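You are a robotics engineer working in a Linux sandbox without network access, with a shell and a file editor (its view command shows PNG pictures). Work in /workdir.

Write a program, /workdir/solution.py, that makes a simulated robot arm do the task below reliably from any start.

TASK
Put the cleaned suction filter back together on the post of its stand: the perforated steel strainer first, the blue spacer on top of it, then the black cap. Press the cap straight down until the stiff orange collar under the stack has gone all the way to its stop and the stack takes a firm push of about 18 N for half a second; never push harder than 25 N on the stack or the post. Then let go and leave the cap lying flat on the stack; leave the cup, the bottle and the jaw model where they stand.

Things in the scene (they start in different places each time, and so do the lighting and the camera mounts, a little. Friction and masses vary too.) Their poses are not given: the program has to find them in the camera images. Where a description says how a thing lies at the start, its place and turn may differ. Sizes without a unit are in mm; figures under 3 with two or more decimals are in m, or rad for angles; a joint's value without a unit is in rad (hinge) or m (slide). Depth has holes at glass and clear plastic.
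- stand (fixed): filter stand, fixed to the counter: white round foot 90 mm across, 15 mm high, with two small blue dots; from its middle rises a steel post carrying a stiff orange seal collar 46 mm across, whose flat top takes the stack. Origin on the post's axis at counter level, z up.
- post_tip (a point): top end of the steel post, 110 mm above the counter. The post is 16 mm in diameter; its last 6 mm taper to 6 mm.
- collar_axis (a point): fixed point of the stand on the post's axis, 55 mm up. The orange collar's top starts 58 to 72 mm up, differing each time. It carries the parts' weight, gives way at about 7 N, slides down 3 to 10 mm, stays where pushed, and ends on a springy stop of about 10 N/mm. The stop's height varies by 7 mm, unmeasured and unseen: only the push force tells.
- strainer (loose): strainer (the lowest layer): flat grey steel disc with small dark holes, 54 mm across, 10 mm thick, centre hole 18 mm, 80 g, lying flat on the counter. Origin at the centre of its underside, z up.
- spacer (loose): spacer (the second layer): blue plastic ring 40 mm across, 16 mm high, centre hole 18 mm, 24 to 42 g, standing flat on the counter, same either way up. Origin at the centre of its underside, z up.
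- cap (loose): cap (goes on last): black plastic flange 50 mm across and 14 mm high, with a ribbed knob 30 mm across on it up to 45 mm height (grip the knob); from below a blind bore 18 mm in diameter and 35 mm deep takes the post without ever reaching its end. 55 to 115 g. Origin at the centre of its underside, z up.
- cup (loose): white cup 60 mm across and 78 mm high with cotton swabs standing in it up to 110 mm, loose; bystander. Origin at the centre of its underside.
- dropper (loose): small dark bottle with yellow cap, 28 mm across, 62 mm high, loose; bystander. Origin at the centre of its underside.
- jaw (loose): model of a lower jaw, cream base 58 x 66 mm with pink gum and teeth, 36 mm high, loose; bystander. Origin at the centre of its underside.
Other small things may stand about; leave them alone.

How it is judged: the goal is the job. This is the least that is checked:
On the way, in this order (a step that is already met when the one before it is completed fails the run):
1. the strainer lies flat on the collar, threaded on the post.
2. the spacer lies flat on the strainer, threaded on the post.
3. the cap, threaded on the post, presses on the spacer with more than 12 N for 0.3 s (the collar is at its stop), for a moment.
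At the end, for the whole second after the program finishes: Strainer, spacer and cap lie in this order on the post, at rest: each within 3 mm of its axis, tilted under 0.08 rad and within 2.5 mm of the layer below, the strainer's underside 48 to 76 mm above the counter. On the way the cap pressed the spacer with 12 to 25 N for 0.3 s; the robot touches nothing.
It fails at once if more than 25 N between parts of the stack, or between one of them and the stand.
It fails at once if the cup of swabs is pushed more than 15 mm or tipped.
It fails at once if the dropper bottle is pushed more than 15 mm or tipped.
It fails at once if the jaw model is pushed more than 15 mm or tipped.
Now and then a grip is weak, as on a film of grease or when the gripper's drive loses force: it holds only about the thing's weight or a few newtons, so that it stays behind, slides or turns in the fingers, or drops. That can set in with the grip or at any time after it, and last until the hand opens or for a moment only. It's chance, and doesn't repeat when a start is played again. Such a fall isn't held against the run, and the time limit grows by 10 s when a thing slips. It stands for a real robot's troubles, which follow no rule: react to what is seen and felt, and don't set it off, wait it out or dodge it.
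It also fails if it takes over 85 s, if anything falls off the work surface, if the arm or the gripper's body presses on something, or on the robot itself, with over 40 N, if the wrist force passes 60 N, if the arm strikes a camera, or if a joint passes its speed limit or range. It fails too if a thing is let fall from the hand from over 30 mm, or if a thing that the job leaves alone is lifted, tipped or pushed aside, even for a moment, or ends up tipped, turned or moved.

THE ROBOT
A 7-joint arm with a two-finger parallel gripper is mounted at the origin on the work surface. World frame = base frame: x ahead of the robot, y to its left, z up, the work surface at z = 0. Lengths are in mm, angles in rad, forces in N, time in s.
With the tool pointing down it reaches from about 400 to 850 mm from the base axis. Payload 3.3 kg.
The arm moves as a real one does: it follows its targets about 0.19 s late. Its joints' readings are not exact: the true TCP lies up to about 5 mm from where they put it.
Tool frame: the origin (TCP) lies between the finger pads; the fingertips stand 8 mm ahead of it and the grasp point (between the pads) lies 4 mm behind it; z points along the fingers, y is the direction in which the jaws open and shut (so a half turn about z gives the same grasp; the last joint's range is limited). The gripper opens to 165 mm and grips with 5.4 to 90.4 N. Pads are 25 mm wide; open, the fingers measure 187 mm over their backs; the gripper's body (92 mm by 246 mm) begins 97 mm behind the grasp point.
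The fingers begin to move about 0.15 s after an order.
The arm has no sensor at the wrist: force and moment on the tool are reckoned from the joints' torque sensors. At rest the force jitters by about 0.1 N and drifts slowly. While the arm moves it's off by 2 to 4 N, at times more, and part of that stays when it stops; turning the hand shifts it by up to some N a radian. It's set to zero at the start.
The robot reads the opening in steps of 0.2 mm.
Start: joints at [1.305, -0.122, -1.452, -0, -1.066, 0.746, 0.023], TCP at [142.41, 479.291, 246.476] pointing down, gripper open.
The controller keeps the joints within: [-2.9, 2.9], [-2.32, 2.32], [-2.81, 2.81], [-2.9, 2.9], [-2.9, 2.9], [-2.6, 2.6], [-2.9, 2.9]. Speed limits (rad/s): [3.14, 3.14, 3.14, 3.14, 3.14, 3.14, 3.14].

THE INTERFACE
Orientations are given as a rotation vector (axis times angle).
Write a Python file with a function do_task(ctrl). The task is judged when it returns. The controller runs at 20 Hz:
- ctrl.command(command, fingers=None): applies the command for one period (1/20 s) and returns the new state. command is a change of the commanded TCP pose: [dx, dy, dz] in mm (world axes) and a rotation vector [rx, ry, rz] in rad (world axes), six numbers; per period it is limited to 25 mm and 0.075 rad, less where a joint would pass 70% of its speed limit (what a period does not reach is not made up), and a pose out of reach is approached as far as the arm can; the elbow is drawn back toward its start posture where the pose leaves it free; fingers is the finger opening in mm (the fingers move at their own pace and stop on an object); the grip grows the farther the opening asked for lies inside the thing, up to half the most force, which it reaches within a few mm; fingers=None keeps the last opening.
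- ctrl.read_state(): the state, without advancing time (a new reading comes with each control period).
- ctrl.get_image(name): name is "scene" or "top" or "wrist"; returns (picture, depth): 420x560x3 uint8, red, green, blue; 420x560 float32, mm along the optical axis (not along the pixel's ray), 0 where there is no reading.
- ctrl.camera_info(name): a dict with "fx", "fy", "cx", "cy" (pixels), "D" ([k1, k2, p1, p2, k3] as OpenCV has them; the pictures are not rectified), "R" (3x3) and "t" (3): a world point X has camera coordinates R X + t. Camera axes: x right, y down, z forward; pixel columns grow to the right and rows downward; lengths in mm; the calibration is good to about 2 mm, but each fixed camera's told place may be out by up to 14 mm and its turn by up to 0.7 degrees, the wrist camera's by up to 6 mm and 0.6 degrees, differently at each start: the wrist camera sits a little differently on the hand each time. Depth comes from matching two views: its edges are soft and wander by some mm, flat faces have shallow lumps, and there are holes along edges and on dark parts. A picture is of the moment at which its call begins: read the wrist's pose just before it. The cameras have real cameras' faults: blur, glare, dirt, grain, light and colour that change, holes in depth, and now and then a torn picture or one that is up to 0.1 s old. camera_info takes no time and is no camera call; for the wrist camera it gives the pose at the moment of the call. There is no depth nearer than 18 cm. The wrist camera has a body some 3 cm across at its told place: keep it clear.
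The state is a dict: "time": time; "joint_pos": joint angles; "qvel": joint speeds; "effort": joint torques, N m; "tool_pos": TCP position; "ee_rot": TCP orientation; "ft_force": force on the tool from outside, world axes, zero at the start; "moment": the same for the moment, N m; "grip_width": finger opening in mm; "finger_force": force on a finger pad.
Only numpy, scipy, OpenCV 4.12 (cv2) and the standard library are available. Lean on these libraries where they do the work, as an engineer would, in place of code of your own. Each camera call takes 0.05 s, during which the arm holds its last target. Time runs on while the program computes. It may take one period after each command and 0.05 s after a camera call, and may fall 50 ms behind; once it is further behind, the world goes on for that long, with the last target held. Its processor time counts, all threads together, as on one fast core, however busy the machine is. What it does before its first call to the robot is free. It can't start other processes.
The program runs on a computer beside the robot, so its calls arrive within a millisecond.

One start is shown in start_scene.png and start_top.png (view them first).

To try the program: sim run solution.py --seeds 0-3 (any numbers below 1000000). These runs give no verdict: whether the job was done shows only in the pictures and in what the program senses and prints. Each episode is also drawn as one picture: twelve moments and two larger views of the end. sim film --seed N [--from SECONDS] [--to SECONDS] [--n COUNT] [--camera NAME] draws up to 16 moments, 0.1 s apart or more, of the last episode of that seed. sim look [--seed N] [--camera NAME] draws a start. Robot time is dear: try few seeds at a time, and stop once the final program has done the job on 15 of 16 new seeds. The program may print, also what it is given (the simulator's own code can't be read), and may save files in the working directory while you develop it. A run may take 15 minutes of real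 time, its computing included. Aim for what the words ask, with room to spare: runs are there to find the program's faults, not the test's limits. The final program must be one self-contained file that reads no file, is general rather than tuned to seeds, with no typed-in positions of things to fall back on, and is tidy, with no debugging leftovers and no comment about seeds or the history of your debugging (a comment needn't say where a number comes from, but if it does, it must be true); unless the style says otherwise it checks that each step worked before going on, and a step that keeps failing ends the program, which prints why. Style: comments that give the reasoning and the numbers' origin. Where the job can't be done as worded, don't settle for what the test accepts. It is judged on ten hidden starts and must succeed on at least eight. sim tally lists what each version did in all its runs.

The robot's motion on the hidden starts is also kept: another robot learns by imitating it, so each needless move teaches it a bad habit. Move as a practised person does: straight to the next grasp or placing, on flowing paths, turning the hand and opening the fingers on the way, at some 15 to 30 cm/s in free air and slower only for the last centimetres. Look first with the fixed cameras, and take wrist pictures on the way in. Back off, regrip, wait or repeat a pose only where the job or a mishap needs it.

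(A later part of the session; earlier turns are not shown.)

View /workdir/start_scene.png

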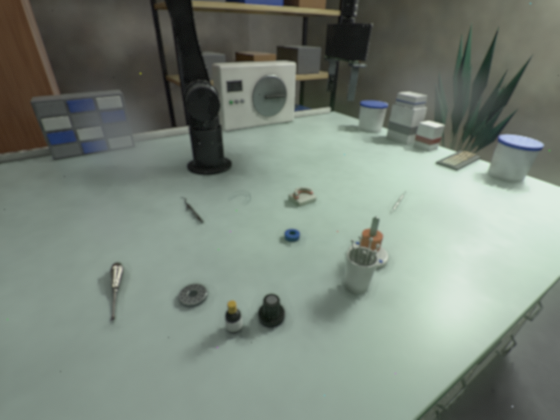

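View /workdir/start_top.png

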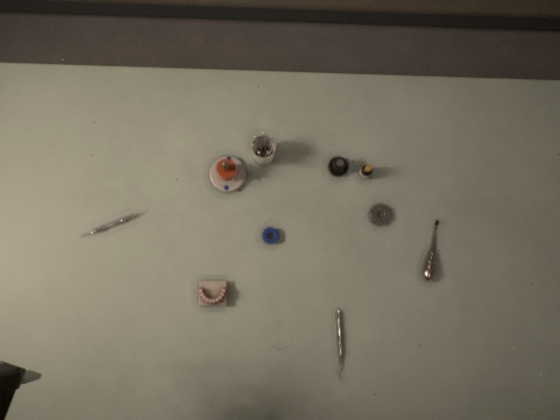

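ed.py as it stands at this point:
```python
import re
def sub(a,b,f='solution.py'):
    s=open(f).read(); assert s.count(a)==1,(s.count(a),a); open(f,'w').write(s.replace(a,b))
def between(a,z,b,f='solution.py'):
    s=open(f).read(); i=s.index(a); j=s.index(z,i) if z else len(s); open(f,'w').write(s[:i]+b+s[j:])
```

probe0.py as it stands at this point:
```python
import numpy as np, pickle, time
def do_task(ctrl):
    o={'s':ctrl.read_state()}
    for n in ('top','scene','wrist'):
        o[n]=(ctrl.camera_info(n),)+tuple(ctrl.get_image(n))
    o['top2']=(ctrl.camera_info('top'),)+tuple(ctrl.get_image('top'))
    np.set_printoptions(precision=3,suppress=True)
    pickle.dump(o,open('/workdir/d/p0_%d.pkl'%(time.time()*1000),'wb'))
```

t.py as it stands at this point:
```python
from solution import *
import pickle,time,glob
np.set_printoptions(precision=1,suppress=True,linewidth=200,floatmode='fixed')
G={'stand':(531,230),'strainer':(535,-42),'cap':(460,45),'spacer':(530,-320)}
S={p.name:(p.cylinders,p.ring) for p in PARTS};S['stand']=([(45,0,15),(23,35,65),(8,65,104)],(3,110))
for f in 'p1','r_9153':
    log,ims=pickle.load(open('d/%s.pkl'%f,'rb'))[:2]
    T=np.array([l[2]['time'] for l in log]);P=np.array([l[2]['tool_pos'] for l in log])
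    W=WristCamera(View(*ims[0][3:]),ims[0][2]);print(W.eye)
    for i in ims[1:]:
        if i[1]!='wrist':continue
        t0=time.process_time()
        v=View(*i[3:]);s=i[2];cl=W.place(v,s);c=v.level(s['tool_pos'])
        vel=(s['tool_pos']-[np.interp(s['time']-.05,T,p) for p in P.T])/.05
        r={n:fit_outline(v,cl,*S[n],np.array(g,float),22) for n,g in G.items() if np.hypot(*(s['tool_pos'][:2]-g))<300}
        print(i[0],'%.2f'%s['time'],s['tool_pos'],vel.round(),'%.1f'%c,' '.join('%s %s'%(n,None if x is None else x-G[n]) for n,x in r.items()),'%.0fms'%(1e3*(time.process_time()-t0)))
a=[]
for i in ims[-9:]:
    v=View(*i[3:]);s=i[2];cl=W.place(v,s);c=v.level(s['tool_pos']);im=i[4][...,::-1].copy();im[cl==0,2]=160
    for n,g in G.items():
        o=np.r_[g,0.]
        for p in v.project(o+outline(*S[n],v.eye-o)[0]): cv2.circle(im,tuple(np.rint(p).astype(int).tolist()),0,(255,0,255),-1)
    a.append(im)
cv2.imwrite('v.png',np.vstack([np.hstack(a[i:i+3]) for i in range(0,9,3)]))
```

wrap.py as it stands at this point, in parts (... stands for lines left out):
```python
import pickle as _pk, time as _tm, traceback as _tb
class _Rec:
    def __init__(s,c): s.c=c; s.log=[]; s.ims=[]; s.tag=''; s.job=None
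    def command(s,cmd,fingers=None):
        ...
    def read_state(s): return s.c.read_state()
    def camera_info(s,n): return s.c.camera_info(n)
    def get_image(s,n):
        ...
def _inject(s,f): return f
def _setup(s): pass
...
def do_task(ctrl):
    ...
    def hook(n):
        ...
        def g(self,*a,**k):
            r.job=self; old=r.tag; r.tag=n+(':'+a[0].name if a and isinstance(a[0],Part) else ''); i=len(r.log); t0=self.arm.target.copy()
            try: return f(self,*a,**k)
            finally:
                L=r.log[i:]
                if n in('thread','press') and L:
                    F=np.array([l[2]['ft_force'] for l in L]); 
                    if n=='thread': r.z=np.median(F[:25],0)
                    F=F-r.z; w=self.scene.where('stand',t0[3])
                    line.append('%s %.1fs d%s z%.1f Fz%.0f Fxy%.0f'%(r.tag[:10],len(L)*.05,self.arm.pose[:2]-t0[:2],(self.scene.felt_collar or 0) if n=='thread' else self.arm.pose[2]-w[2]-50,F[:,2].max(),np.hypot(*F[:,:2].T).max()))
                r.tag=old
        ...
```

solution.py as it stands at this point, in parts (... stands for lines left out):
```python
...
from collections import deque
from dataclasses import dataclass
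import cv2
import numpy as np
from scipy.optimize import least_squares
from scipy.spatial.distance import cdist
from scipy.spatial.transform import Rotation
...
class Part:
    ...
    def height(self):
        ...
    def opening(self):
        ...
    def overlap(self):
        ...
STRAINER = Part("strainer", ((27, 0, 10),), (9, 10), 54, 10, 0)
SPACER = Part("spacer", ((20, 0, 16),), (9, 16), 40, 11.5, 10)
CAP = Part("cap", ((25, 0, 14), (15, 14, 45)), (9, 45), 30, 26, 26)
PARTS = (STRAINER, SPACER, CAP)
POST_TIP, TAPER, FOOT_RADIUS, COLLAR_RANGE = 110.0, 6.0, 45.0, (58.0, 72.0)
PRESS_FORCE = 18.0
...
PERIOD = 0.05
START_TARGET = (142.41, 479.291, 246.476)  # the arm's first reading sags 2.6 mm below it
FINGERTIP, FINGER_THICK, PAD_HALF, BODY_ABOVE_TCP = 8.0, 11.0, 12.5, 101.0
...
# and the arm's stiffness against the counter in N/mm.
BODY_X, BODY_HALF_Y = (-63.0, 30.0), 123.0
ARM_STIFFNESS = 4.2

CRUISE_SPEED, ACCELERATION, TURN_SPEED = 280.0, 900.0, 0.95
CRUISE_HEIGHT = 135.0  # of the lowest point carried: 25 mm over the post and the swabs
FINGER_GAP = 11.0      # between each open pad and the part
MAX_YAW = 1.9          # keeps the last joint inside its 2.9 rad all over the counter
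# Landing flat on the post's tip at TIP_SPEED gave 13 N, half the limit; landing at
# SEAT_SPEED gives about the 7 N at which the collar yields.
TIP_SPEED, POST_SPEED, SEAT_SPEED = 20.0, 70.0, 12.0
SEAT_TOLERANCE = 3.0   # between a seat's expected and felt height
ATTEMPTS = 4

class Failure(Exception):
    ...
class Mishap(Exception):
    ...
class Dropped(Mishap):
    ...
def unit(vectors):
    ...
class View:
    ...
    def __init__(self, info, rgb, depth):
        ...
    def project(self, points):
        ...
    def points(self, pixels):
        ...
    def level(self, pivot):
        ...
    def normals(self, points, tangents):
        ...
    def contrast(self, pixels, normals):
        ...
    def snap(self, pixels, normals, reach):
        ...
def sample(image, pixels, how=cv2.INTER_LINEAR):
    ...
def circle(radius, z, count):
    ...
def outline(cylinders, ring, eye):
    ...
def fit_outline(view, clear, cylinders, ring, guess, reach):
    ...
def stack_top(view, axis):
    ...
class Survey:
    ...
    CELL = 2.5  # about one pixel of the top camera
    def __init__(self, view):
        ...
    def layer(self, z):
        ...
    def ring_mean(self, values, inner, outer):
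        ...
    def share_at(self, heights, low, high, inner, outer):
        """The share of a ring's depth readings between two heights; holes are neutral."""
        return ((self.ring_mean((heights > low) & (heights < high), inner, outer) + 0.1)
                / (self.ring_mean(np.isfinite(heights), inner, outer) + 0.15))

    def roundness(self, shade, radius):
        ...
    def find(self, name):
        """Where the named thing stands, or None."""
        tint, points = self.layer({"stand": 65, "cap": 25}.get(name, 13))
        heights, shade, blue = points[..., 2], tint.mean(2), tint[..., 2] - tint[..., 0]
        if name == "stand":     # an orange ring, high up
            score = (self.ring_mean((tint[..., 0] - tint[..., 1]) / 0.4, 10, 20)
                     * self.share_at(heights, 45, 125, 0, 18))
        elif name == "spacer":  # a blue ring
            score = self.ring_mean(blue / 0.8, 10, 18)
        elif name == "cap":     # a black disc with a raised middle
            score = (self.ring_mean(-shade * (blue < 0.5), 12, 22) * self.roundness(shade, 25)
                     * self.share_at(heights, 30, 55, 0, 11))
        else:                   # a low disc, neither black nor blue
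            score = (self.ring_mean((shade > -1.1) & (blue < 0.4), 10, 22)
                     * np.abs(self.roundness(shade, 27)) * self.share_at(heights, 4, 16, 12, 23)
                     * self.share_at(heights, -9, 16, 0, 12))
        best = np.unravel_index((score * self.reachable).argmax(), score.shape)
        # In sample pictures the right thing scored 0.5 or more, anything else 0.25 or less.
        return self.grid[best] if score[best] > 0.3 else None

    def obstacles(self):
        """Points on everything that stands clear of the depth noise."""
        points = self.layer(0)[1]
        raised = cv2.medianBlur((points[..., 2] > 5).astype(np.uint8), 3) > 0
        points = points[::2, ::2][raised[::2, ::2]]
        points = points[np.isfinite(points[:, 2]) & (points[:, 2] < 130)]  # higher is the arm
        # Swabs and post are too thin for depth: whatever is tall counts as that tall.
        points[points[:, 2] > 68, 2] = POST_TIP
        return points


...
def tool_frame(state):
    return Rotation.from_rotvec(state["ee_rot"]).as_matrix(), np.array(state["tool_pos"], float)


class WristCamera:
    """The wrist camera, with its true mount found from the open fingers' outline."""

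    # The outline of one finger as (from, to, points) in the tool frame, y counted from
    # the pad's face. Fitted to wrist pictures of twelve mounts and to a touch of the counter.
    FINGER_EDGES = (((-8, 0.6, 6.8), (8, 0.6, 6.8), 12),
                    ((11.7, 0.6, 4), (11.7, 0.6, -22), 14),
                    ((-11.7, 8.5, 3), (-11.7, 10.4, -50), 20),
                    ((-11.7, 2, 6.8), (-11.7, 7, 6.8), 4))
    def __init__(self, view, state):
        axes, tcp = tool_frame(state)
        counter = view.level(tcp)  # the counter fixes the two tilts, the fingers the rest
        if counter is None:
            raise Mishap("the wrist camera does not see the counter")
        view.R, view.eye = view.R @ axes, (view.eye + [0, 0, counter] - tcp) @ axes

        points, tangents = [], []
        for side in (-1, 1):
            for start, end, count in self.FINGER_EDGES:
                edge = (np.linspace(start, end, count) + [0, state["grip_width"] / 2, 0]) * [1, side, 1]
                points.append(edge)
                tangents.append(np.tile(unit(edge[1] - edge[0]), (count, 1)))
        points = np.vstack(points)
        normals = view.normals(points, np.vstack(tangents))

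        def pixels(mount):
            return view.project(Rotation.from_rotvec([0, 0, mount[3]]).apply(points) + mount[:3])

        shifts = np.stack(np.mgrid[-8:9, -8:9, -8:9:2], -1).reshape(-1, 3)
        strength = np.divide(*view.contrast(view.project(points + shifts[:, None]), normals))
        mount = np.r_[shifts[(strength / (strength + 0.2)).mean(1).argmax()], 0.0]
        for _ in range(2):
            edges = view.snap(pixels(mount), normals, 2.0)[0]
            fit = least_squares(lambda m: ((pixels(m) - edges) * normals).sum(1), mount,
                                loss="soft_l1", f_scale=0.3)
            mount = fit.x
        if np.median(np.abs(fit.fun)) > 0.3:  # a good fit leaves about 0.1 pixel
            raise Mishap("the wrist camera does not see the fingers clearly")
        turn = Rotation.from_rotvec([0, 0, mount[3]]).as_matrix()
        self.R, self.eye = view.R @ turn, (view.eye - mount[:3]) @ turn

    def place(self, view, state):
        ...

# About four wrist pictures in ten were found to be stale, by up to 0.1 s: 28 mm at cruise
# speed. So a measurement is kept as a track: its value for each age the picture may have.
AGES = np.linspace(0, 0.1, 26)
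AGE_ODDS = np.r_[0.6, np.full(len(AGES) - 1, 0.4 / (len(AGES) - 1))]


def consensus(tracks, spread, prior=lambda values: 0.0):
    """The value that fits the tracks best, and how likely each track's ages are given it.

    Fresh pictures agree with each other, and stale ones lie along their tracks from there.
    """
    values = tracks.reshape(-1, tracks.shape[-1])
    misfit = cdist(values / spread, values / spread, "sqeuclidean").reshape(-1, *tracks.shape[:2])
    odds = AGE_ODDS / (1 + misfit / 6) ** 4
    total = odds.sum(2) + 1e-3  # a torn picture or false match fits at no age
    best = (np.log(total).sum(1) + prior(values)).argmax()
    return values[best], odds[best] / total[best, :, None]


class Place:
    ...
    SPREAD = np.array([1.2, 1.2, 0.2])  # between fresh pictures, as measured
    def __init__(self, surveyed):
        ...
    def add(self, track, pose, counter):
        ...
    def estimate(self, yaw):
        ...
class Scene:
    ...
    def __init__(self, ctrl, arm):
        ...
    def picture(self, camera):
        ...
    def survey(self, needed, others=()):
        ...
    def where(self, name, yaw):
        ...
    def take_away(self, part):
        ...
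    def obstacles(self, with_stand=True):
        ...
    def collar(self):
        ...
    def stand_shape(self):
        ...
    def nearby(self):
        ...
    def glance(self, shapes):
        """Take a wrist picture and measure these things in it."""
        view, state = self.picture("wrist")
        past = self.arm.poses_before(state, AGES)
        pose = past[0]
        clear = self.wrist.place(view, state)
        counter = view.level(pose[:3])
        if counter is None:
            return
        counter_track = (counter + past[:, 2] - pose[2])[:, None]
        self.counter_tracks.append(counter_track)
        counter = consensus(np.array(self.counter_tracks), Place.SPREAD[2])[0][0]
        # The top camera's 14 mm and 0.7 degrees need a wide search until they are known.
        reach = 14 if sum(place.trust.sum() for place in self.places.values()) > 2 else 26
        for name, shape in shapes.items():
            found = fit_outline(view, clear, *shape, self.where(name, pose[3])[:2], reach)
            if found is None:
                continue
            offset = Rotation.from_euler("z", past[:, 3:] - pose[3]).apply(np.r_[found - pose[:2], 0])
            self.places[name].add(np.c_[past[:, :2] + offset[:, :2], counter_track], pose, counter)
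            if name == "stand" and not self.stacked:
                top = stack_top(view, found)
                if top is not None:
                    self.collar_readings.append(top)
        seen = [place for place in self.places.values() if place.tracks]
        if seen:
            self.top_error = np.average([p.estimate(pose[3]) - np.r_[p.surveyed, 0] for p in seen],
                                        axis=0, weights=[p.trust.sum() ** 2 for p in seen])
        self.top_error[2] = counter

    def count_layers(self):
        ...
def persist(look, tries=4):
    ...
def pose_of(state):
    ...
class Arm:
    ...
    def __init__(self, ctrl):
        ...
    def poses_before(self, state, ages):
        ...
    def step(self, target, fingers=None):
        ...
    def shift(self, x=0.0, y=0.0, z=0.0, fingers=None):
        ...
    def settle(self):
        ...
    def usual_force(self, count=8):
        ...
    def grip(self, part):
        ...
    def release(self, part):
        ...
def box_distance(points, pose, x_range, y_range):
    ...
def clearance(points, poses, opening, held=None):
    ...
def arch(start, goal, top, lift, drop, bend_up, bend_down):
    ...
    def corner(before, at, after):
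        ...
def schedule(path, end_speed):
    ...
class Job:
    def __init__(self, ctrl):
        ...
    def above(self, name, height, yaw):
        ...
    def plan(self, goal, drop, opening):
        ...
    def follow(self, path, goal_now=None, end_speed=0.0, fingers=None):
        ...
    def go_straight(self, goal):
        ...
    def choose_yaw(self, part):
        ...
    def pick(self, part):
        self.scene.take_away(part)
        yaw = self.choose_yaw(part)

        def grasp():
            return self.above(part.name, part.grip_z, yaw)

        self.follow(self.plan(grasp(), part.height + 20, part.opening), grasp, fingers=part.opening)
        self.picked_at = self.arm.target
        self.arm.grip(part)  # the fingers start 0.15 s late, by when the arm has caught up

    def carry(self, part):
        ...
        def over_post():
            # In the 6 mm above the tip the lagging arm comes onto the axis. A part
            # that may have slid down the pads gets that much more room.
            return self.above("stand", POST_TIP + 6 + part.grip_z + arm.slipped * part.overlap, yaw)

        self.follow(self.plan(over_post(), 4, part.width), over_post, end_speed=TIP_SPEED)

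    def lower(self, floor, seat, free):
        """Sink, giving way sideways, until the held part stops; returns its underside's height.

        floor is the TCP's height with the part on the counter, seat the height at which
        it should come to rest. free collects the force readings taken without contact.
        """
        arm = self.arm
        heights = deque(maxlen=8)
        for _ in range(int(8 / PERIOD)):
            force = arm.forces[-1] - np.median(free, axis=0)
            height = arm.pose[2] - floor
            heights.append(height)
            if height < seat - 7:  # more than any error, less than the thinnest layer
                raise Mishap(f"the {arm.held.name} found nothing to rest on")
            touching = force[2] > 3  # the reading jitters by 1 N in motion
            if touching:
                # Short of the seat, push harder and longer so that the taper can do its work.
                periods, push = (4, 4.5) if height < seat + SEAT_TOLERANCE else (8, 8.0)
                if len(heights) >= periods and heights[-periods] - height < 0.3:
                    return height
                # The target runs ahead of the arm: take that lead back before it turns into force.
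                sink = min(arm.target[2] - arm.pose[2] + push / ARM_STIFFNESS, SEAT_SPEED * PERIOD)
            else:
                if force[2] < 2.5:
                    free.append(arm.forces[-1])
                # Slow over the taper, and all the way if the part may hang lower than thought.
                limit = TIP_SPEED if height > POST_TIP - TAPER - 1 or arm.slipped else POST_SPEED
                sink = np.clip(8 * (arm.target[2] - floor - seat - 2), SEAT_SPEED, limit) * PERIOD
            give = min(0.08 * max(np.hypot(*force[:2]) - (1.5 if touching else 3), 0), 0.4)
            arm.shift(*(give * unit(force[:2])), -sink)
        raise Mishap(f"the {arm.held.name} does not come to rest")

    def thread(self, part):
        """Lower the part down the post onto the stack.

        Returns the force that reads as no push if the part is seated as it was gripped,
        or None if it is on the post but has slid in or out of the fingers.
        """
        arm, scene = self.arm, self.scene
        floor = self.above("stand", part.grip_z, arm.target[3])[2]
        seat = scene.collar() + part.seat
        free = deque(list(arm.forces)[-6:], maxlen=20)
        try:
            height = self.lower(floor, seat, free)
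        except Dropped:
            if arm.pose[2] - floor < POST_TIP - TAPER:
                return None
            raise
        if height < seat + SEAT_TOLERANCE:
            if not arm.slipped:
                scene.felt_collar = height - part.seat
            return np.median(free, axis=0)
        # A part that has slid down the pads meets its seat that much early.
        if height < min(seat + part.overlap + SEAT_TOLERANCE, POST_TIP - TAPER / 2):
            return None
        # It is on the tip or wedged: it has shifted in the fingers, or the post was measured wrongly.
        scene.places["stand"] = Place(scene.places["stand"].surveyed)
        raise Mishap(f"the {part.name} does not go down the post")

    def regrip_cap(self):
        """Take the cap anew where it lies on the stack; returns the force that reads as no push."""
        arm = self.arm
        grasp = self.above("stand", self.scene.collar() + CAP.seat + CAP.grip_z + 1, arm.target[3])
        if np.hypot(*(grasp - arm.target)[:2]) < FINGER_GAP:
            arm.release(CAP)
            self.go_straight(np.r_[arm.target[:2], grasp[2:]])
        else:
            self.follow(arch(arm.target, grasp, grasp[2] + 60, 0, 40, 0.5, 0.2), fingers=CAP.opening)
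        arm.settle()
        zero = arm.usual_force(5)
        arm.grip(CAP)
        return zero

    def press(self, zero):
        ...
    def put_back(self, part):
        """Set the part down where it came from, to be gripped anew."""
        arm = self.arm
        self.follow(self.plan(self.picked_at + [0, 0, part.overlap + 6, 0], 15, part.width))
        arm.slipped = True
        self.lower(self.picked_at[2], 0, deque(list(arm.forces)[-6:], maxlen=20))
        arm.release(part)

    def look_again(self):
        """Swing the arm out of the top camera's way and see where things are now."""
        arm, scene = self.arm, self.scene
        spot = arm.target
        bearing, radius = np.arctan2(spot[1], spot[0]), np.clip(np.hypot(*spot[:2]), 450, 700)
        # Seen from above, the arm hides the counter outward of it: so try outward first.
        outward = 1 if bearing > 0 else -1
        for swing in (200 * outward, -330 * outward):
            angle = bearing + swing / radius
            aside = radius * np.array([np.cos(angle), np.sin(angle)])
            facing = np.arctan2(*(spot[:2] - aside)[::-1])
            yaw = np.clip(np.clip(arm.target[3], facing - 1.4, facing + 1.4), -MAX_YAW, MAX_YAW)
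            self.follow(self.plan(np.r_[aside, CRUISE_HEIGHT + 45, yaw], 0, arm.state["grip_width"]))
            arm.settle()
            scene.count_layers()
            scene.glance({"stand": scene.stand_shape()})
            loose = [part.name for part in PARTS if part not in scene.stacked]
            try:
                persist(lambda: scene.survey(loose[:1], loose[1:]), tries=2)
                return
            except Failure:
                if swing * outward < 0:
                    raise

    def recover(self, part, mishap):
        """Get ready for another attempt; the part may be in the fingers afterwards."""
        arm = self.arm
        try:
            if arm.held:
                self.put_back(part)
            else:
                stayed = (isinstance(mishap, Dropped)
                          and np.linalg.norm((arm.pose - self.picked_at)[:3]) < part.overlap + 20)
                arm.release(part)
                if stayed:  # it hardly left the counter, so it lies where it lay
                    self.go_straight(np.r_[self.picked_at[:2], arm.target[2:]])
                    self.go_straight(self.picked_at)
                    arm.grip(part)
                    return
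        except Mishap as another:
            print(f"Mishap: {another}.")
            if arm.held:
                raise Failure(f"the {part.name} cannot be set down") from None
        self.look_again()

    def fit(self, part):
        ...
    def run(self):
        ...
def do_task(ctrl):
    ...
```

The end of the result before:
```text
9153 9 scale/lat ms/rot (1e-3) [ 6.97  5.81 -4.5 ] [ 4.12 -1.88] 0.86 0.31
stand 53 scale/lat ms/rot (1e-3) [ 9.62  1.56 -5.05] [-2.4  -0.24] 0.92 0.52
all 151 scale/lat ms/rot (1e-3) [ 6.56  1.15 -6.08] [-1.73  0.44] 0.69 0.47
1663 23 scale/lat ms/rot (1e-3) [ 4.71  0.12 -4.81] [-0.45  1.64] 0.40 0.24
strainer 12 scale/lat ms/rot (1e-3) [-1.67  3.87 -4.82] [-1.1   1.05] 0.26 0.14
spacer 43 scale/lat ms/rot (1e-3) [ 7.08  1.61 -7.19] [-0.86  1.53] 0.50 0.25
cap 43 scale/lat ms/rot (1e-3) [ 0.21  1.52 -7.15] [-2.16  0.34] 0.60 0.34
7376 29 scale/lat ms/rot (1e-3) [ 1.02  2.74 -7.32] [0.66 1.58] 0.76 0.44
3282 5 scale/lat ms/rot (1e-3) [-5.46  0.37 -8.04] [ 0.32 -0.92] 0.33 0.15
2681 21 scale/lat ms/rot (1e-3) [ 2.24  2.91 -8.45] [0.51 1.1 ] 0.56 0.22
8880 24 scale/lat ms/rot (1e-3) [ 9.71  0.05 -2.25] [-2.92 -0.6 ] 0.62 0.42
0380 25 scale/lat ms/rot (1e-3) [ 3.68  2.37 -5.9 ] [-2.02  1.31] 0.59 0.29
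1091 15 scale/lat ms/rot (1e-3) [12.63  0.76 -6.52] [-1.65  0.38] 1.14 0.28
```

```bash
cd /workdir; python3 - <<'E'
from ed import *
sub("""            offset = Rotation.from_euler(""","""            found = view.eye[:2] + SIGHT_CORRECTION @ (found - view.eye[:2])
            offset = Rotation.from_euler(""")
sub("""

def consensus(""","""# Fitted to 150 sightings of things from several sides: they appear 0.65 % too near the
# point below the camera, and turned about it by 6 mrad.
SIGHT_CORRECTION = np.array([[1.0065, 0.006], [-0.006, 1.0065]])


def consensus(""")
between("    def lower(","    def thread(",'''    def lower(self, floor, seat):
        """Sink, giving way sideways, until the held part stops.

        floor is the TCP's height with the part on the counter, seat the height at which it
        should come to rest. Returns its underside's height and the force that reads as no push.
        """
        arm = self.arm
        heights = deque(maxlen=8)
        # The sideways zero is taken only above the post, which may lean on the part all the
        # way down; the upward zero goes on, so that it takes in the post's friction.
        in_air = list(arm.forces)[-6:]
        unloaded = deque(in_air, maxlen=24)
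        for _ in range(int(8 / PERIOD)):
            zero = np.r_[np.median(in_air, axis=0)[:2], np.median(unloaded, axis=0)[2]]
            force = arm.forces[-1] - zero
            height = arm.pose[2] - floor
            heights.append(height)
            if height < seat - 7:  # more than any error, less than the thinnest layer
                raise Mishap(f"the {arm.held.name} found nothing to rest on")
            if force[2] > 3:  # touching: the reading jitters by 1 N in motion
                # Short of the seat, push harder and longer so that the taper can do its work.
                periods, push = (4, 4.5) if height < seat + SEAT_TOLERANCE else (8, 8.0)
                if len(heights) >= periods and heights[-periods] - height < 0.3:
                    return height, zero
                # The target runs ahead of the arm: take that lead back before it turns into force.
                sink = min(arm.target[2] - arm.pose[2] + push / ARM_STIFFNESS, SEAT_SPEED * PERIOD)
            else:
                unloaded.append(arm.forces[-1])
                if height > POST_TIP - 2:
                    in_air.append(arm.forces[-1])
                # Slow over the taper, and all the way if the part may hang lower than thought.
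                limit = TIP_SPEED if height > POST_TIP - TAPER - 1 or arm.slipped else POST_SPEED
                sink = np.clip(8 * (arm.target[2] - floor - seat - 2), SEAT_SPEED, limit) * PERIOD
            # The arm's controller builds up force against a lasting deflection, so follow the
            # post: 3 mm/s for each newton beyond the jitter.
            give = np.clip(3 * (np.hypot(*force[:2]) - 2), 0, 10) * PERIOD * (height < POST_TIP or force[2] > 3)
            arm.shift(*(give * unit(force[:2])), -sink)
        raise Mishap(f"the {arm.held.name} does not come to rest")

''')
sub("        free = deque(list(arm.forces)[-6:], maxlen=20)\n","")
sub("height = self.lower(floor, seat, free)","height, zero = self.lower(floor, seat)")
sub("return np.median(free, axis=0)","return zero")
sub("self.lower(self.picked_at[2], 0, deque(list(arm.forces)[-6:], maxlen=20))","self.lower(self.picked_at[2], 0)")
sub("""self.picked_at + [0, 0, part.overlap + 6, 0], 15, part.width))
        arm.slipped = True
""","""self.picked_at + [0, 0, part.overlap + 10, 0], 15, part.width), end_speed=TIP_SPEED)
""")
sub("""gripped anew.\"\"\"
        arm = self.arm
""","""gripped anew.\"\"\"
        arm = self.arm
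        arm.slipped = True  # whatever went wrong may have shifted it
""")
between("                stayed = (isinstance","                    arm.grip(part)",'''                moved = arm.pose - self.picked_at
                arm.release(part)
                if isinstance(mishap, Dropped) and moved[2] < part.overlap + 25 and np.hypot(*moved[:2]) < 6:
                    # It hardly left the counter, so it lies about where it lay.
                    self.picked_at = self.picked_at + moved * [0.5, 0.5, 0, 0]
                    self.follow(arch(arm.target, self.picked_at, arm.target[2], 0, part.height, 0.1, 0.9))
''')
sub("MAX_YAW = 1.9","MAX_YAW = 1.7")
sub("inner, outer) + 0.1)","inner, outer) + 0.12)")
sub("""                persist(lambda: scene.survey(loose[:1], loose[1:]), tries=2)
                return
            except Failure:
                if swing * outward < 0:
                    raise
""","""                raised = persist(lambda: scene.survey(loose[:1], loose[1:]), tries=2).obstacles()
            except Failure:
                if swing * outward < 0:
                    raise
                continue
            for name in loose:  # what stands round a part's new place matters for the grasp
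                near = np.hypot(*(raised[:, :2] - scene.places[name].surveyed).T) < 70
                scene.raised = np.vstack([scene.raised, raised[near]])
            return
""")
sub("self.arm.pose[:2]-t0[:2],","Rotation.from_rotvec([0,0,-t0[3]]).apply(self.arm.pose[:3]-t0[:3])[:2],",'wrap.py')
E
sim run probe0.py --seeds 100-123 | tail -1
cat > t.py <<'E'
import pickle,glob,time
src=open('solution.py').read().replace("return self.grid[best] if score[best] > 0.3 else None","return self.grid[best],score[best],(score*self.reachable*(np.linalg.norm(self.grid-self.grid[best],axis=-1)>30)).max()").replace("if np.median(np.abs(fit.fun)) > 0.3:","self.q=np.median(np.abs(fit.fun))\n        if 0:")
exec(src);np.set_printoptions(precision=1,suppress=True);A=[]
for f in sorted(glob.glob('d/p0_*')):
    o=pickle.load(open(f,'rb'));S=Survey(View(*o['top']));r={n:S.find(n) for n in('stand','strainer','spacer','cap')}
    W=WristCamera(View(*o['wrist']),o['s']);v=View(*o['wrist']);W.place(v,o['s'])
    print(' | '.join('%4.0f %4.0f %.2f/%.2f'%(*a,b,c) for n,(a,b,c) in r.items()),len(S.obstacles()),W.eye,'%.2f %.1f'%(W.q,v.level(o['s']['tool_pos'])))
    im=o['top'][1][...,::-1].copy();im=(im*(150/np.median(im))).clip(0,255).astype('u1')
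    for p in S.view.project(S.obstacles()): cv2.circle(im,tuple(p.round().astype(int).tolist()),0,(0,255,255))
    for (n,(a,b,c)),col in zip(r.items(),[(0,0,255),(0,255,0),(255,0,0),(255,0,255)]): cv2.circle(im,tuple(S.view.project(np.r_[a,15]).round().astype(int).tolist()),17,col)
    A.append(im[110:370,150:460])
cv2.imwrite('v.png',np.vstack([np.hstack(A[i:i+6]) for i in range(0,36,6)]))
E
python3 t.py
```

View /workdir/v.png

```text
24 run
 540  238 0.69/0.12 |  540  -40 0.54/0.22 |  538 -318 0.96/0.23 |  468   48 0.90/0.18 937 [ -69.4   -0.6 -198.5] 0.25 2.6
 610  235 0.88/0.16 |  495   12 0.52/0.18 |  545 -290 0.90/0.20 |  645   10 0.82/0.20 952 [ -68.4   -7.3 -199.4] 0.27 1.7
 515   85 0.96/0.21 |  565 -268 0.60/0.19 |  635 -115 0.89/0.20 |  548  -32 0.80/0.21 1076 [ -62.    -1.7 -202.2] 0.27 1.9
 608  120 0.94/0.24 |  648    5 0.67/0.21 |  518  -45 0.95/0.18 |  568 -250 0.88/0.25 963 [ -70.7   -2.9 -201. ] 0.26 2.5
 520  280 0.88/0.15 |  650   18 0.63/0.20 |  482 -168 0.85/0.19 |  432  -50 0.91/0.18 1123 [ -64.5   -3.4 -204.7] 0.25 1.4
 395  210 0.92/0.13 |  545 -170 0.67/0.18 |  428 -140 0.77/0.14 |  585   -8 0.88/0.20 1057 [ -65.7   -2.5 -197.6] 0.26 1.6
 422  190 0.95/0.17 |  520 -175 0.49/0.18 |  558    8 0.96/0.19 |  560 -100 0.91/0.16 1060 [ -66.4   -1.3 -196.1] 0.27 2.0
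 478  200 0.94/0.17 |  638   50 0.63/0.18 |  438  -58 0.88/0.16 |  472 -210 0.91/0.23 1027 [ -67.6   -5.9 -199. ] 0.24 3.2
 612  110 0.91/0.21 |  450   28 0.69/0.19 |  518 -118 0.97/0.20 |  620 -178 0.88/0.22 973 [ -65.8   -5.7 -199.2] 0.26 1.6
 628  172 0.94/0.29 |  525 -140 0.60/0.21 |  552   22 0.82/0.18 |  585 -258 0.84/0.27 967 [ -67.3   -1.3 -198.1] 0.28 1.9
 655  245 0.93/0.24 |  470 -310 0.57/0.21 |  598  -35 0.95/0.20 |  555   48 0.89/0.24 1073 [ -69.6   -6.7 -203.1] 0.27 0.2
 528  128 0.91/0.17 |  535 -100 0.59/0.20 |  388 -310 0.78/0.17 |  398 -145 0.83/0.21 1007 [ -70.6   -2.8 -202.4] 0.27 2.9
 662   35 0.93/0.22 |  480  -60 0.68/0.18 |  462   85 0.91/0.19 |  398 -300 0.90/0.21 985 [ -68.5   -3.6 -198.5] 0.26 1.0
 600  175 0.94/0.23 |  498 -132 0.66/0.20 |  402 -132 0.96/0.19 |  618 -160 0.91/0.19 1050 [ -70.1   -4.1 -199.6] 0.27 0.9
 510  275 0.83/0.28 |  450   92 0.68/0.22 |  670  -32 0.54/0.12 |  390 -248 0.90/0.22 946 [ -68.3   -0.8 -200.8] 0.29 2.5
 612  148 0.92/0.22 |  535 -148 0.59/0.18 |  432 -230 0.94/0.20 |  490  -22 0.90/0.18 1108 [ -63.7   -5.2 -205.4] 0.28 1.3
 668  -10 0.94/0.15 |  580 -315 0.59/0.27 |  422   -2 0.88/0.17 |  695 -120 0.84/0.30 1086 [ -66.1   -1.8 -197.9] 0.25 1.2
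 485  238 0.93/0.23 |  430 -135 0.36/0.20 |  552 -138 0.94/0.19 |  490 -305 0.86/0.15 1049 [ -66.9   -1.7 -202. ] 0.26 2.3
 595  190 0.94/0.32 |  452 -240 0.67/0.22 |  452    2 0.89/0.17 |  592 -112 0.90/0.29 932 [ -69.4   -5.7 -198.7] 0.26 4.2
 492  182 0.95/0.18 |  468 -100 0.66/0.21 |  528 -175 0.88/0.18 |  688   22 0.85/0.22 1005 [ -65.4    1.3 -199. ] 0.27 3.6
 600  258 0.89/0.17 |  402 -212 0.58/0.25 |  455   50 0.74/0.16 |  680 -162 0.75/0.21 1089 [ -65.4    1.7 -199. ] 0.28 2.5
 518  262 0.89/0.19 |  592 -102 0.77/0.21 |  470   35 0.65/0.15 |  648   35 0.87/0.17 1085 [ -70.4   -3.3 -197.1] 0.26 2.0
 402  130 0.92/0.18 |  505 -100 0.69/0.20 |  675 -120 0.94/0.19 |  440 -278 0.91/0.21 1018 [ -68.8   -2.7 -199.3] 0.27 1.6
 570  195 0.90/0.17 |  608 -160 0.54/0.19 |  388 -238 0.95/0.21 |  500  -15 0.91/0.23 1071 [ -70.4   -3.8 -203.3] 0.27 2.0
 405  185 0.96/0.22 |  450   30 0.68/0.15 |  668  -95 0.94/0.19 |  548 -292 0.86/0.23 1081 [ -61.3   -4.3 -199.6] 0.27 0.5
 538   85 0.96/0.20 |  642 -210 0.52/0.22 |  395 -165 0.97/0.21 |  455 -240 0.89/0.25 1026 [ -68.6   -3.4 -203.2] 0.24 1.2
 605  282 0.94/0.22 |  585   70 0.69/0.19 |  432  -30 0.75/0.15 |  570 -160 0.90/0.29 1043 [ -65.8   -0.6 -198.6] 0.27 1.8
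 588  250 0.92/0.18 |  452 -150 0.64/0.25 |  625  -95 0.93/0.22 |  550 -105 0.88/0.31 1044 [ -64.7   -3.  -205.7] 0.25 2.2
 662  182 0.93/0.30 |  558 -118 0.56/0.18 |  470 -195 0.97/0.25 |  572   -2 0.90/0.23 1077 [ -64.    -3.9 -205.4] 0.27 1.9
 610  320 0.92/0.20 |  488   20 0.67/0.19 |  462 -182 0.80/0.16 |  530 -135 0.88/0.21 1056 [ -64.7   -5.2 -202.6] 0.27 2.2
 478  162 0.95/0.17 |  532 -188 0.59/0.40 |  632 -138 0.46/0.10 |  428 -150 0.80/0.20 1055 [ -62.2   -6.3 -200.5] 0.26 1.6
 575  172 0.94/0.22 |  478 -140 0.46/0.20 |  398 -118 0.91/0.19 |  508   15 0.91/0.13 1046 [ -71.2   -2.1 -198.1] 0.25 3.0
 672  182 0.92/0.15 |  625  -68 0.72/0.20 |  465 -295 0.97/0.22 |  570 -168 0.89/0.21 1065 [ -66.    -5.9 -201.3] 0.25 3.5
 608   45 0.96/0.21 |  470 -140 0.60/0.17 |  630 -148 0.97/0.21 |  478   -2 0.91/0.21 1098 [ -63.2   -0.1 -197.8] 0.29 2.8
 472  200 0.92/0.20 |  570 -112 0.70/0.19 |  472 -318 0.99/0.23 |  465   -2 0.91/0.13 1021 [ -68.    -1.8 -203.7] 0.29 1.6
 458  128 0.97/0.20 |  512 -248 0.56/0.35 |  515  -90 0.25/0.07 |  448   -8 0.85/0.17 1064 [ -67.7   -4.5 -197.6] 0.27 1.2
```

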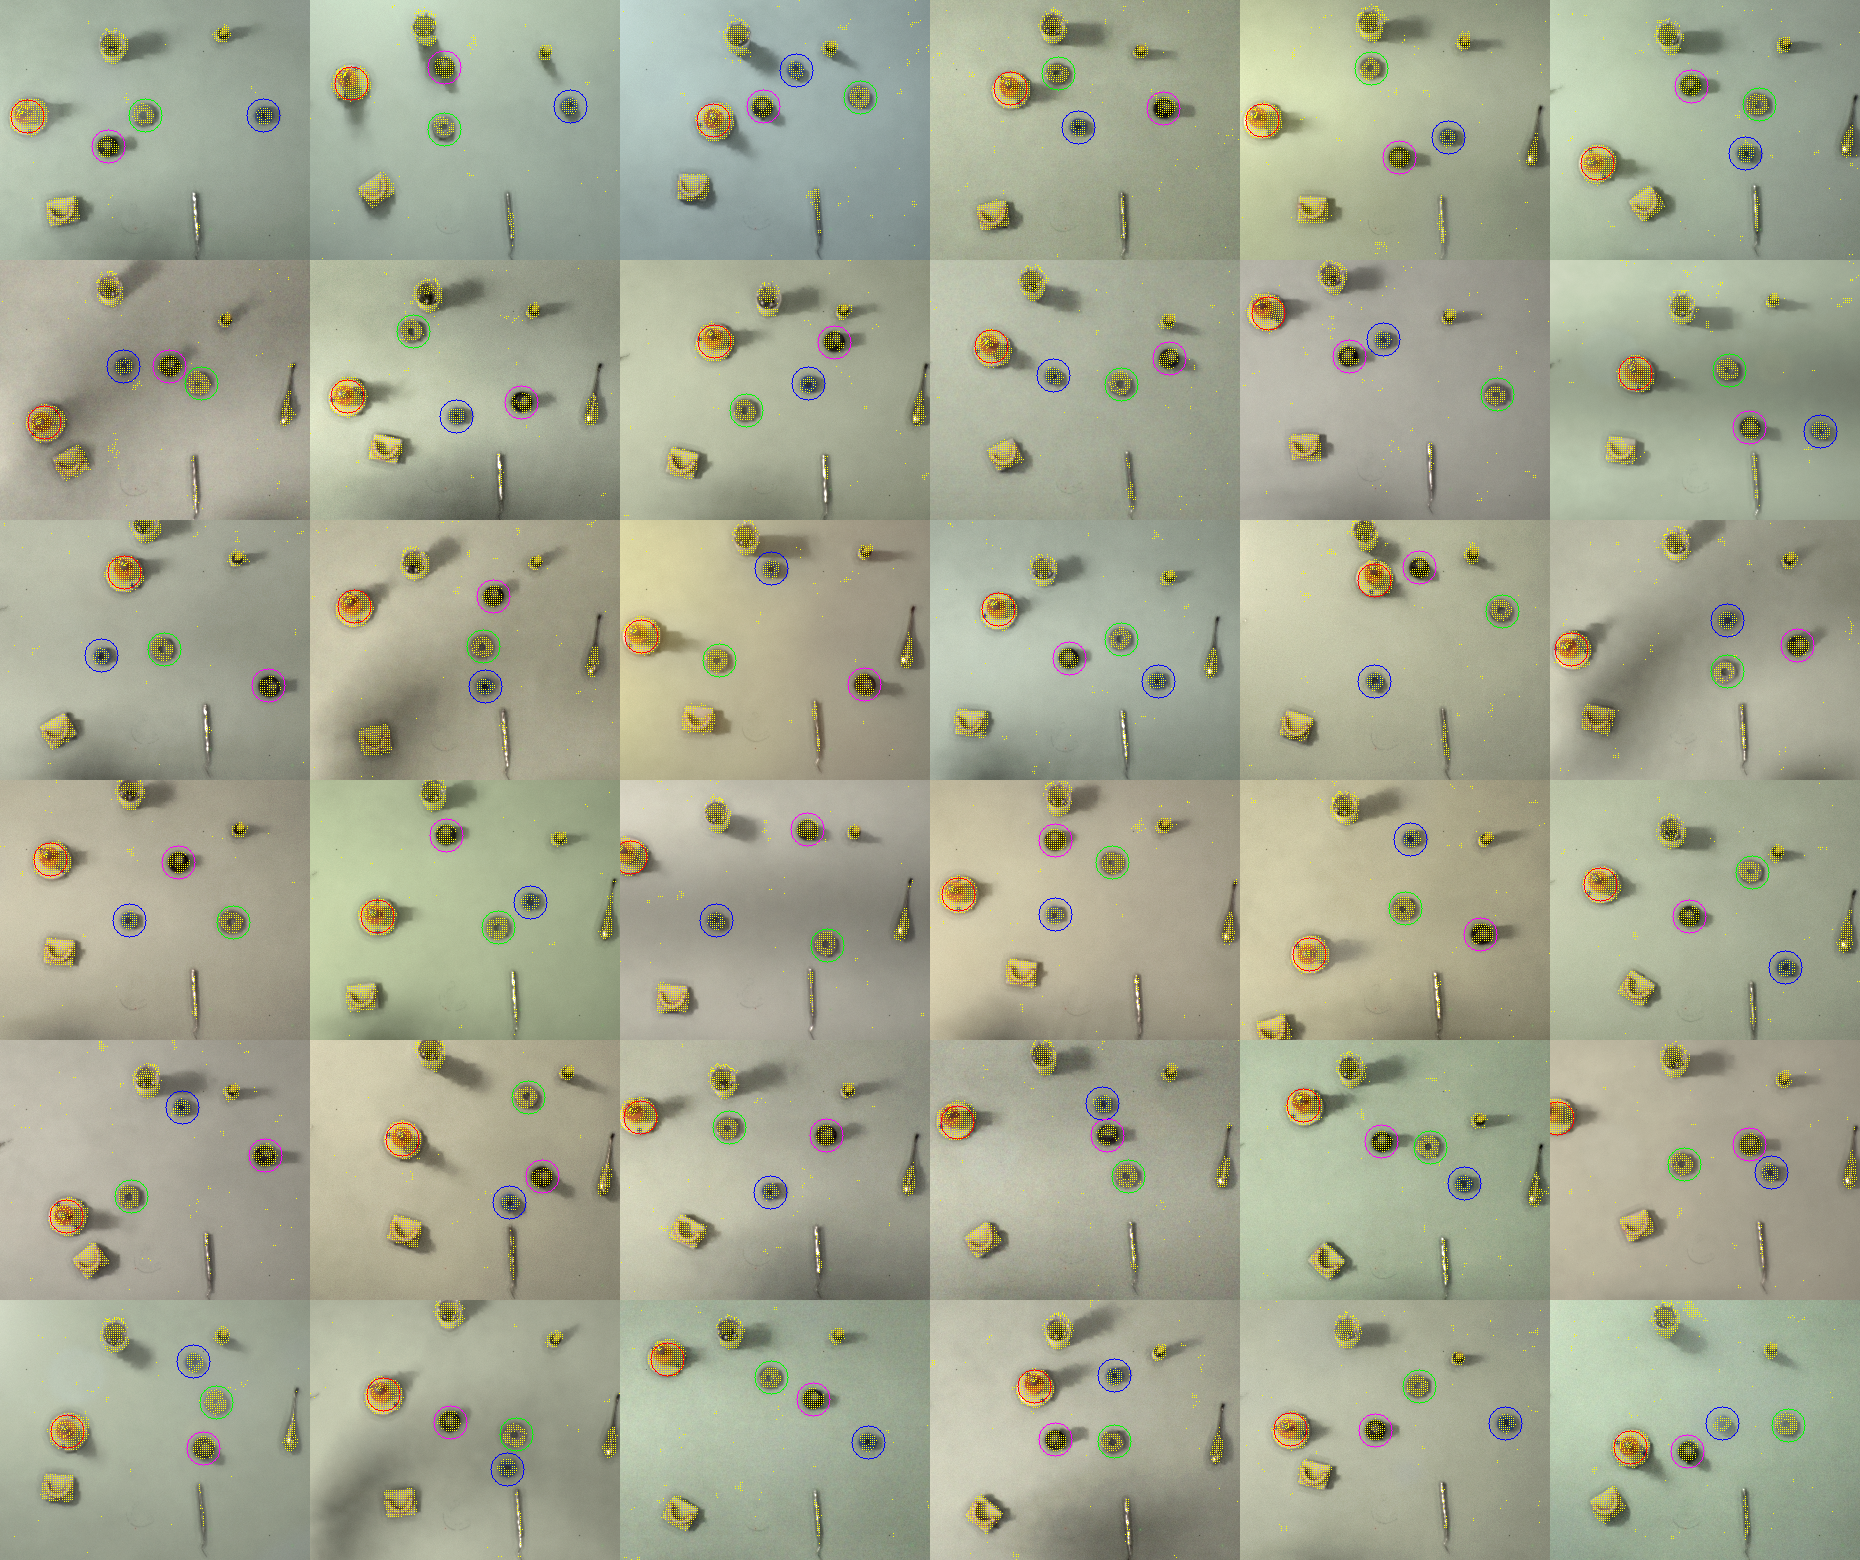

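```bash
cd /workdir; python3 - <<'E'
from ed import *
sub("self.ring_mean(blue / 0.8, 10, 18)","self.ring_mean(blue / (np.abs(blue) + 0.2), 10, 18)")
sub("(shade > -1.1) & (blue < 0.4)","(shade > -1.2) & (blue < 0.17)")
sub("""                     * self.share_at(heights, 30, 55, 0, 11))""","""                     * self.share_at(heights, 30, 55, 0, 11) * self.share_at(heights, -9, 50, 0, 25))""")
between("        best = np.unravel_index","    def obstacles(self):",'''        score = score * self.reachable
        best = np.unravel_index(score.argmax(), score.shape)
        rival = score[np.linalg.norm(self.grid - self.grid[best], axis=-1) > 30].max()
        # In sample pictures the right thing mostly scored over 0.5 and others under 0.3.
        # Haze or shade lower the score, and then it has to stand out.
        return self.grid[best] if score[best] > np.clip(1.4 * rival, 0.27, 0.45) else None

''')
sub("""        points = self.layer(0)[1]
        raised = cv2.medianBlur((points[..., 2] > 5).astype(np.uint8), 3) > 0
""","""        tint, points = self.layer(0)
        # The bare counter has lumps of up to 8 mm, so low things must show in colour too.
        raised = points[..., 2] > np.where(np.abs(tint).max(2) > 0.2, 4, 9)
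        raised = cv2.medianBlur(raised.astype(np.uint8), 3) > 0
""")
E
cat > t3.py <<'E'
import pickle,glob
src=open('solution.py').read().replace("if np.median(np.abs(fit.fun)) > 0.3:","self.f=fit.fun;self.m=mount\n        if 0:")
exec(src);np.set_printoptions(precision=2,suppress=True,linewidth=200)
O=[pickle.load(open(f,'rb')) for f in sorted(glob.glob('d/p0_*'))]
def run(p):
    a,t,t2,b=p
    WristCamera.FINGER_EDGES=(((-8,.6,6.8),(8,.6,6.8),12),((a,.6,4),(a,.6,-22),14),((-a,t,3),(-a,t2,-50),20),((-a,2,6.8),(-a,7,6.8),4))
    W=[WristCamera(View(*o['wrist']),o['s']) for o in O[:12]];return np.array([w.f for w in W]),np.array([w.m for w in W])
F,M=run([11.7,8.5,10.4,0]);print(F.mean(0).reshape(2,-1),M.mean(0)*[1,1,1,1e3])
r=least_squares(lambda p:run(np.r_[p,0])[0].mean(0),[11.7,8.5,10.4],diff_step=.02,max_nfev=6);print(r.x)
F,M=run(np.r_[r.x,0]);print(F.mean(0).reshape(2,-1),M.mean(0)*[1,1,1,1e3],np.median(abs(F),1))
E
python3 t3.py; sed -i 's/score\[best\] > 0.3 else None"/score[best] > np.clip(1.4 * rival, 0.27, 0.45) else None"/' t.py; python3 t.py | cut -c1-95
```

```text
[[ 0.07  0.22  0.06 -0.05  0.05  0.13 -0.02 -0.06  0.08  0.13 -0.02 -0.05  0.47  0.59  0.6   0.6   0.58  0.59  0.61  0.6   0.61  0.59  0.61  0.61  0.63  0.61 -0.19 -0.24 -0.23 -0.23 -0.24 -0.24
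  -0.24 -0.24 -0.24 -0.24 -0.22 -0.24 -0.25 -0.24 -0.24 -0.26 -0.26 -0.27 -0.27 -0.27  1.3   0.8   0.42  0.32]
 [-0.07 -0.17 -0.03  0.03 -0.09 -0.15 -0.01  0.05 -0.07 -0.09  0.04  0.04 -0.51 -0.71 -0.73 -0.67 -0.62 -0.64 -0.7  -0.68 -0.72 -0.68 -0.7  -0.68 -0.69 -0.63  0.17  0.22  0.21  0.21  0.21  0.23
   0.25  0.26  0.24  0.26  0.27  0.25  0.28  0.28  0.26  0.28  0.29  0.31  0.3   0.32 -1.32 -0.95 -0.43 -0.35]] [ 0.61 -0.68 -0.14 -1.42]
[11.68 10.6  12.49]
[[ 0.16  0.12 -0.08 -0.05  0.1   0.01 -0.11 -0.03  0.11  0.01 -0.1  -0.05 -0.06  0.01 -0.02 -0.03 -0.04 -0.04 -0.04 -0.02 -0.05 -0.07 -0.09 -0.03 -0.05 -0.04  0.01 -0.   -0.    0.02  0.04  0.04
   0.03 -0.01  0.03  0.02  0.02  0.03  0.04  0.03  0.03  0.04  0.05  0.05  0.05  0.06  0.55  0.08 -0.4  -0.5 ]
 [-0.1  -0.05  0.09  0.03 -0.1  -0.03  0.09  0.04 -0.06  0.04  0.1   0.04 -0.03 -0.1  -0.09 -0.04 -0.01 -0.05 -0.03 -0.05 -0.06 -0.04 -0.03 -0.04 -0.01 -0.    0.01  0.01  0.01 -0.01  0.01  0.02
   0.03  0.02  0.03  0.04  0.03  0.04  0.04  0.02  0.03  0.03  0.06  0.04  0.05  0.06 -0.58 -0.44  0.18  0.44]] [ 1.51 -0.68 -0.02 -1.18] [0.05 0.07 0.06 0.04 0.06 0.05 0.06 0.05 0.07 0.07 0.05 0.06]
 540  238 0.69/0.12 |  540  -40 0.54/0.22 |  538 -318 0.80/0.27 |  468   48 0.88/0.11 866 [ -69
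 610  235 0.88/0.16 |  495   12 0.52/0.18 |  545 -290 0.78/0.23 |  645   10 0.80/0.14 843 [ -68
 515   85 0.96/0.21 |  565 -268 0.60/0.17 |  635 -115 0.78/0.27 |  548  -32 0.77/0.15 922 [ -62
 608  120 0.94/0.24 |  648    2 0.67/0.17 |  518  -45 0.80/0.22 |  568 -250 0.85/0.16 849 [ -70
 520  280 0.88/0.15 |  650   18 0.63/0.19 |  482 -168 0.77/0.25 |  432  -50 0.89/0.12 982 [ -64
 395  210 0.92/0.13 |  545 -170 0.67/0.16 |  428 -140 0.75/0.21 |  585   -8 0.85/0.17 936 [ -65
 422  190 0.95/0.17 |  520 -175 0.49/0.17 |  558    8 0.80/0.24 |  560 -100 0.88/0.12 959 [ -66
 478  200 0.94/0.17 |  638   50 0.63/0.18 |  438  -58 0.78/0.20 |  472 -210 0.88/0.15 924 [ -67
 612  110 0.91/0.21 |  450   28 0.69/0.19 |  518 -118 0.81/0.25 |  620 -178 0.85/0.14 889 [ -65
 628  172 0.94/0.29 |  525 -140 0.60/0.21 |  552   22 0.76/0.22 |  585 -258 0.82/0.19 909 [ -67
 655  245 0.93/0.24 |  470 -310 0.57/0.16 |  598  -35 0.80/0.24 |  555   48 0.87/0.17 866 [ -69
 528  128 0.91/0.17 |  535 -100 0.59/0.17 |  388 -310 0.76/0.23 |  398 -145 0.80/0.12 858 [ -70
 662   35 0.93/0.22 |  480  -60 0.68/0.18 |  462   85 0.78/0.21 |  398 -300 0.87/0.15 885 [ -68
 600  175 0.94/0.23 |  498 -132 0.66/0.20 |  402 -132 0.81/0.24 |  618 -160 0.88/0.11 922 [ -70
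 510  275 0.83/0.28 |  450   92 0.68/0.17 |  670  -32 0.68/0.22 |  390 -248 0.85/0.13 887 [ -68
 612  148 0.92/0.22 |  535 -148 0.59/0.17 |  432 -230 0.79/0.24 |  490  -22 0.87/0.12 938 [ -63
 668  -10 0.94/0.15 |  580 -315 0.59/0.27 |  422   -2 0.78/0.21 |  695 -120 0.82/0.18 949 [ -66
 485  238 0.93/0.23 |  430 -135 0.36/0.16 |  552 -138 0.79/0.21 |  490 -305 0.83/0.13 879 [ -66
 595  190 0.94/0.32 |  452 -240 0.67/0.22 |  452    2 0.78/0.22 |  592 -112 0.84/0.17 843 [ -69
 492  182 0.95/0.18 |  468 -100 0.66/0.21 |  528 -175 0.78/0.21 |  688   22 0.83/0.14 943 [ -65
 600  258 0.89/0.17 |  402 -212 0.58/0.25 |  455   50 0.74/0.22 |  680 -162 0.73/0.13 977 [ -65
 518  262 0.89/0.19 |  592 -102 0.77/0.21 |  470   35 0.72/0.21 |  648   35 0.83/0.13 965 [ -70
 402  130 0.92/0.18 |  505 -100 0.69/0.17 |  675 -120 0.79/0.23 |  440 -278 0.89/0.13 914 [ -68
 570  195 0.90/0.17 |  608 -160 0.54/0.18 |  388 -238 0.80/0.26 |  500  -15 0.88/0.15 950 [ -70
 405  185 0.96/0.22 |  450   30 0.68/0.13 |  668  -95 0.79/0.25 |  548 -292 0.83/0.14 925 [ -61
 538   85 0.96/0.20 |  642 -210 0.52/0.22 |  395 -165 0.81/0.24 |  455 -240 0.87/0.18 970 [ -68
 605  282 0.94/0.22 |  585   70 0.69/0.18 |  432  -30 0.75/0.21 |  570 -160 0.87/0.17 923 [ -65
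 588  250 0.92/0.18 |  452 -150 0.64/0.25 |  625  -95 0.79/0.28 |  550 -105 0.85/0.19 971 [ -64
 662  182 0.93/0.30 |  558 -118 0.56/0.15 |  470 -195 0.81/0.30 |  572   -2 0.87/0.18 982 [ -64
 610  320 0.92/0.20 |  488   20 0.67/0.17 |  462 -182 0.76/0.22 |  530 -135 0.86/0.14 951 [ -64
 478  162 0.95/0.17 |  532 -188 0.59/0.19 |  632 -138 0.64/0.21 |  428 -150 0.78/0.15 961 [ -62
 575  172 0.94/0.22 |  478 -140 0.46/0.15 |  398 -118 0.78/0.23 |  508   15 0.88/0.12 991 [ -71
 672  182 0.92/0.15 |  625  -68 0.72/0.20 |  468 -295 0.81/0.28 |  570 -168 0.87/0.16 907 [ -66
 608   45 0.96/0.21 |  470 -140 0.60/0.17 |  630 -148 0.81/0.27 |  478   -2 0.89/0.13 988 [ -63
 472  200 0.92/0.20 |  570 -112 0.70/0.18 |  472 -318 0.83/0.27 |  465   -2 0.88/0.12 840 [ -68
 458  128 0.97/0.20 |  512 -248 0.56/0.25 |  515  -90 0.49/0.19 |  448   -8 0.82/0.12 891 [ -67
```

```bash
cd /workdir; python3 - <<'E'
from ed import *
sub("((-11.7, 8.5, 3), (-11.7, 10.4, -50), 20)","((-11.7, 10.6, 3), (-11.7, 12.5, -50), 20)")
sub("((-11.7, 2, 6.8), (-11.7, 7, 6.8), 4)","((-11.7, 3, 6.8), (-11.7, 7, 6.8), 4)")
sub("> 0.3:  # a good fit leaves about 0.1 pixel","> 0.35:  # a good fit leaves under 0.1 pixel")
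E
cat solution.py wrap.py > dev.py; sim run dev.py --seeds 200-205 | grep -v drawn
```

```text
seed 200: ran (27.07 s, 0.22 s of it while the program computed)
  peaks (forces smoothed over 0.04 s; joint_speed as a share of its limit): {'wrist_N': 16.62, 'joint_speed': 0.24}
  printed:
    Mishap: the spacer slipped out of the fingers.
    The filter is assembled and pressed home.
    log 6774 seen collar 68.2 {'stand': 9.5, 'strainer': 4.3, 'spacer': 8.0, 'cap': 2.3}
    thread:str 2.1s d[0.2 0.1] z68.5 Fz6 Fxy2 | thread:spa 2.0s d[ 0.8 -0.1] z68.0 Fz6 Fxy3 | thread:cap 1.7s d[-0.1  0.2] z68.1 Fz5 Fxy3 | press 2.5s d[0.  0.2] z60.9 Fz19 Fxy3
    weak 4 ('carry:spacer', 11.07, 2.8) ('carry:spacer', 11.27, 0.0)
seed 201: ran (28.67 s, 0.22 s of it while the program computed)
  peaks (forces smoothed over 0.04 s; joint_speed as a share of its limit): {'wrist_N': 18.43, 'joint_speed': 0.25}
  printed:
    The filter is assembled and pressed home.
    log 8051 seen collar 59.9 {'stand': 7.5, 'strainer': 4.3, 'spacer': 0.9, 'cap': 10.2}
    thread:str 2.1s d[ 0.1 -0.1] z60.3 Fz6 Fxy3 | thread:spa 3.2s d[0.3 0.6] z60.3 Fz7 Fxy4 | thread:cap 1.8s d[0.  0.4] z59.4 Fz4 Fxy3 | press 2.1s d[0.2 0. ] z57.7 Fz18 Fxy4
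    weak 3 ('carry:spacer', 11.82, 14.2) ('carry:spacer', 11.92, 2.8)
seed 202: ran (24.5 s, 0.35 s of it while the program computed)
  peaks (forces smoothed over 0.04 s; joint_speed as a share of its limit): {'wrist_N': 16.71, 'joint_speed': 0.47}
  printed:
    The filter is assembled and pressed home.
    log 5682 seen collar 67.2 {'stand': 8.1, 'strainer': 2.8, 'spacer': 0.3, 'cap': 9.3}
    thread:str 2.0s d[0.1 0.1] z67.4 Fz7 Fxy2 | thread:spa 1.9s d[-0.1  0.4] z67.6 Fz5 Fxy3 | thread:cap 1.9s d[0.3 0. ] z66.7 Fz6 Fxy2 | press 2.5s d[ 0.3 -0. ] z60.1 Fz18 Fxy2
seed 203: ran (24.51 s, 0.36 s of it while the program computed)
  peaks (forces smoothed over 0.04 s; joint_speed as a share of its limit): {'wrist_N': 17.13, 'joint_speed': 0.35}
  printed:
    The filter is assembled and pressed home.
    log 8198 seen collar 64.1 {'stand': 10.3, 'strainer': 1.9, 'spacer': 3.0, 'cap': 9.3}
    thread:str 2.0s d[-0.  0.] z64.4 Fz6 Fxy3 | thread:spa 1.9s d[0.1 0.1] z64.5 Fz5 Fxy2 | thread:cap 1.7s d[-0.  -0.1] z64.2 Fz6 Fxy3 | press 2.2s d[0.1 0.2] z60.9 Fz19 Fxy2
seed 204: ran (26.1 s, 0.15 s of it while the program computed)
  peaks (forces smoothed over 0.04 s; joint_speed as a share of its limit): {'wrist_N': 17.56, 'joint_speed': 0.24}
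  printed:
    The filter is assembled and pressed home.
    log 6794 seen collar 58.6 {'stand': 9.4, 'strainer': 4.3, 'spacer': 7.4, 'cap': 1.6}
    thread:str 2.1s d[0.2 0. ] z59.0 Fz7 Fxy3 | thread:spa 2.1s d[ 0.1 -0.3] z58.4 Fz5 Fxy3 | thread:cap 1.7s d[0.1 0.3] z58.6 Fz7 Fxy2 | press 1.9s d[0.1 0.2] z57.1 Fz19 Fxy4
seed 205: ran (25.81 s, 0.16 s of it while the program computed)
  peaks (forces smoothed over 0.04 s; joint_speed as a share of its limit): {'wrist_N': 18.29, 'joint_speed': 0.38}
  printed:
    The filter is assembled and pressed home.
    log 8588 seen collar 65.4 {'stand': 9.6, 'strainer': 3.6, 'spacer': 5.2, 'cap': 9.1}
    thread:str 2.0s d[0.  0.1] z65.9 Fz6 Fxy3 | thread:spa 1.9s d[-0.1  0.2] z65.9 Fz6 Fxy3 | thread:cap 1.7s d[0.1 0.1] z66.1 Fz4 Fxy3 | press 2.6s d[0.1 0.1] z60.7 Fz18 Fxy3
6 run
```

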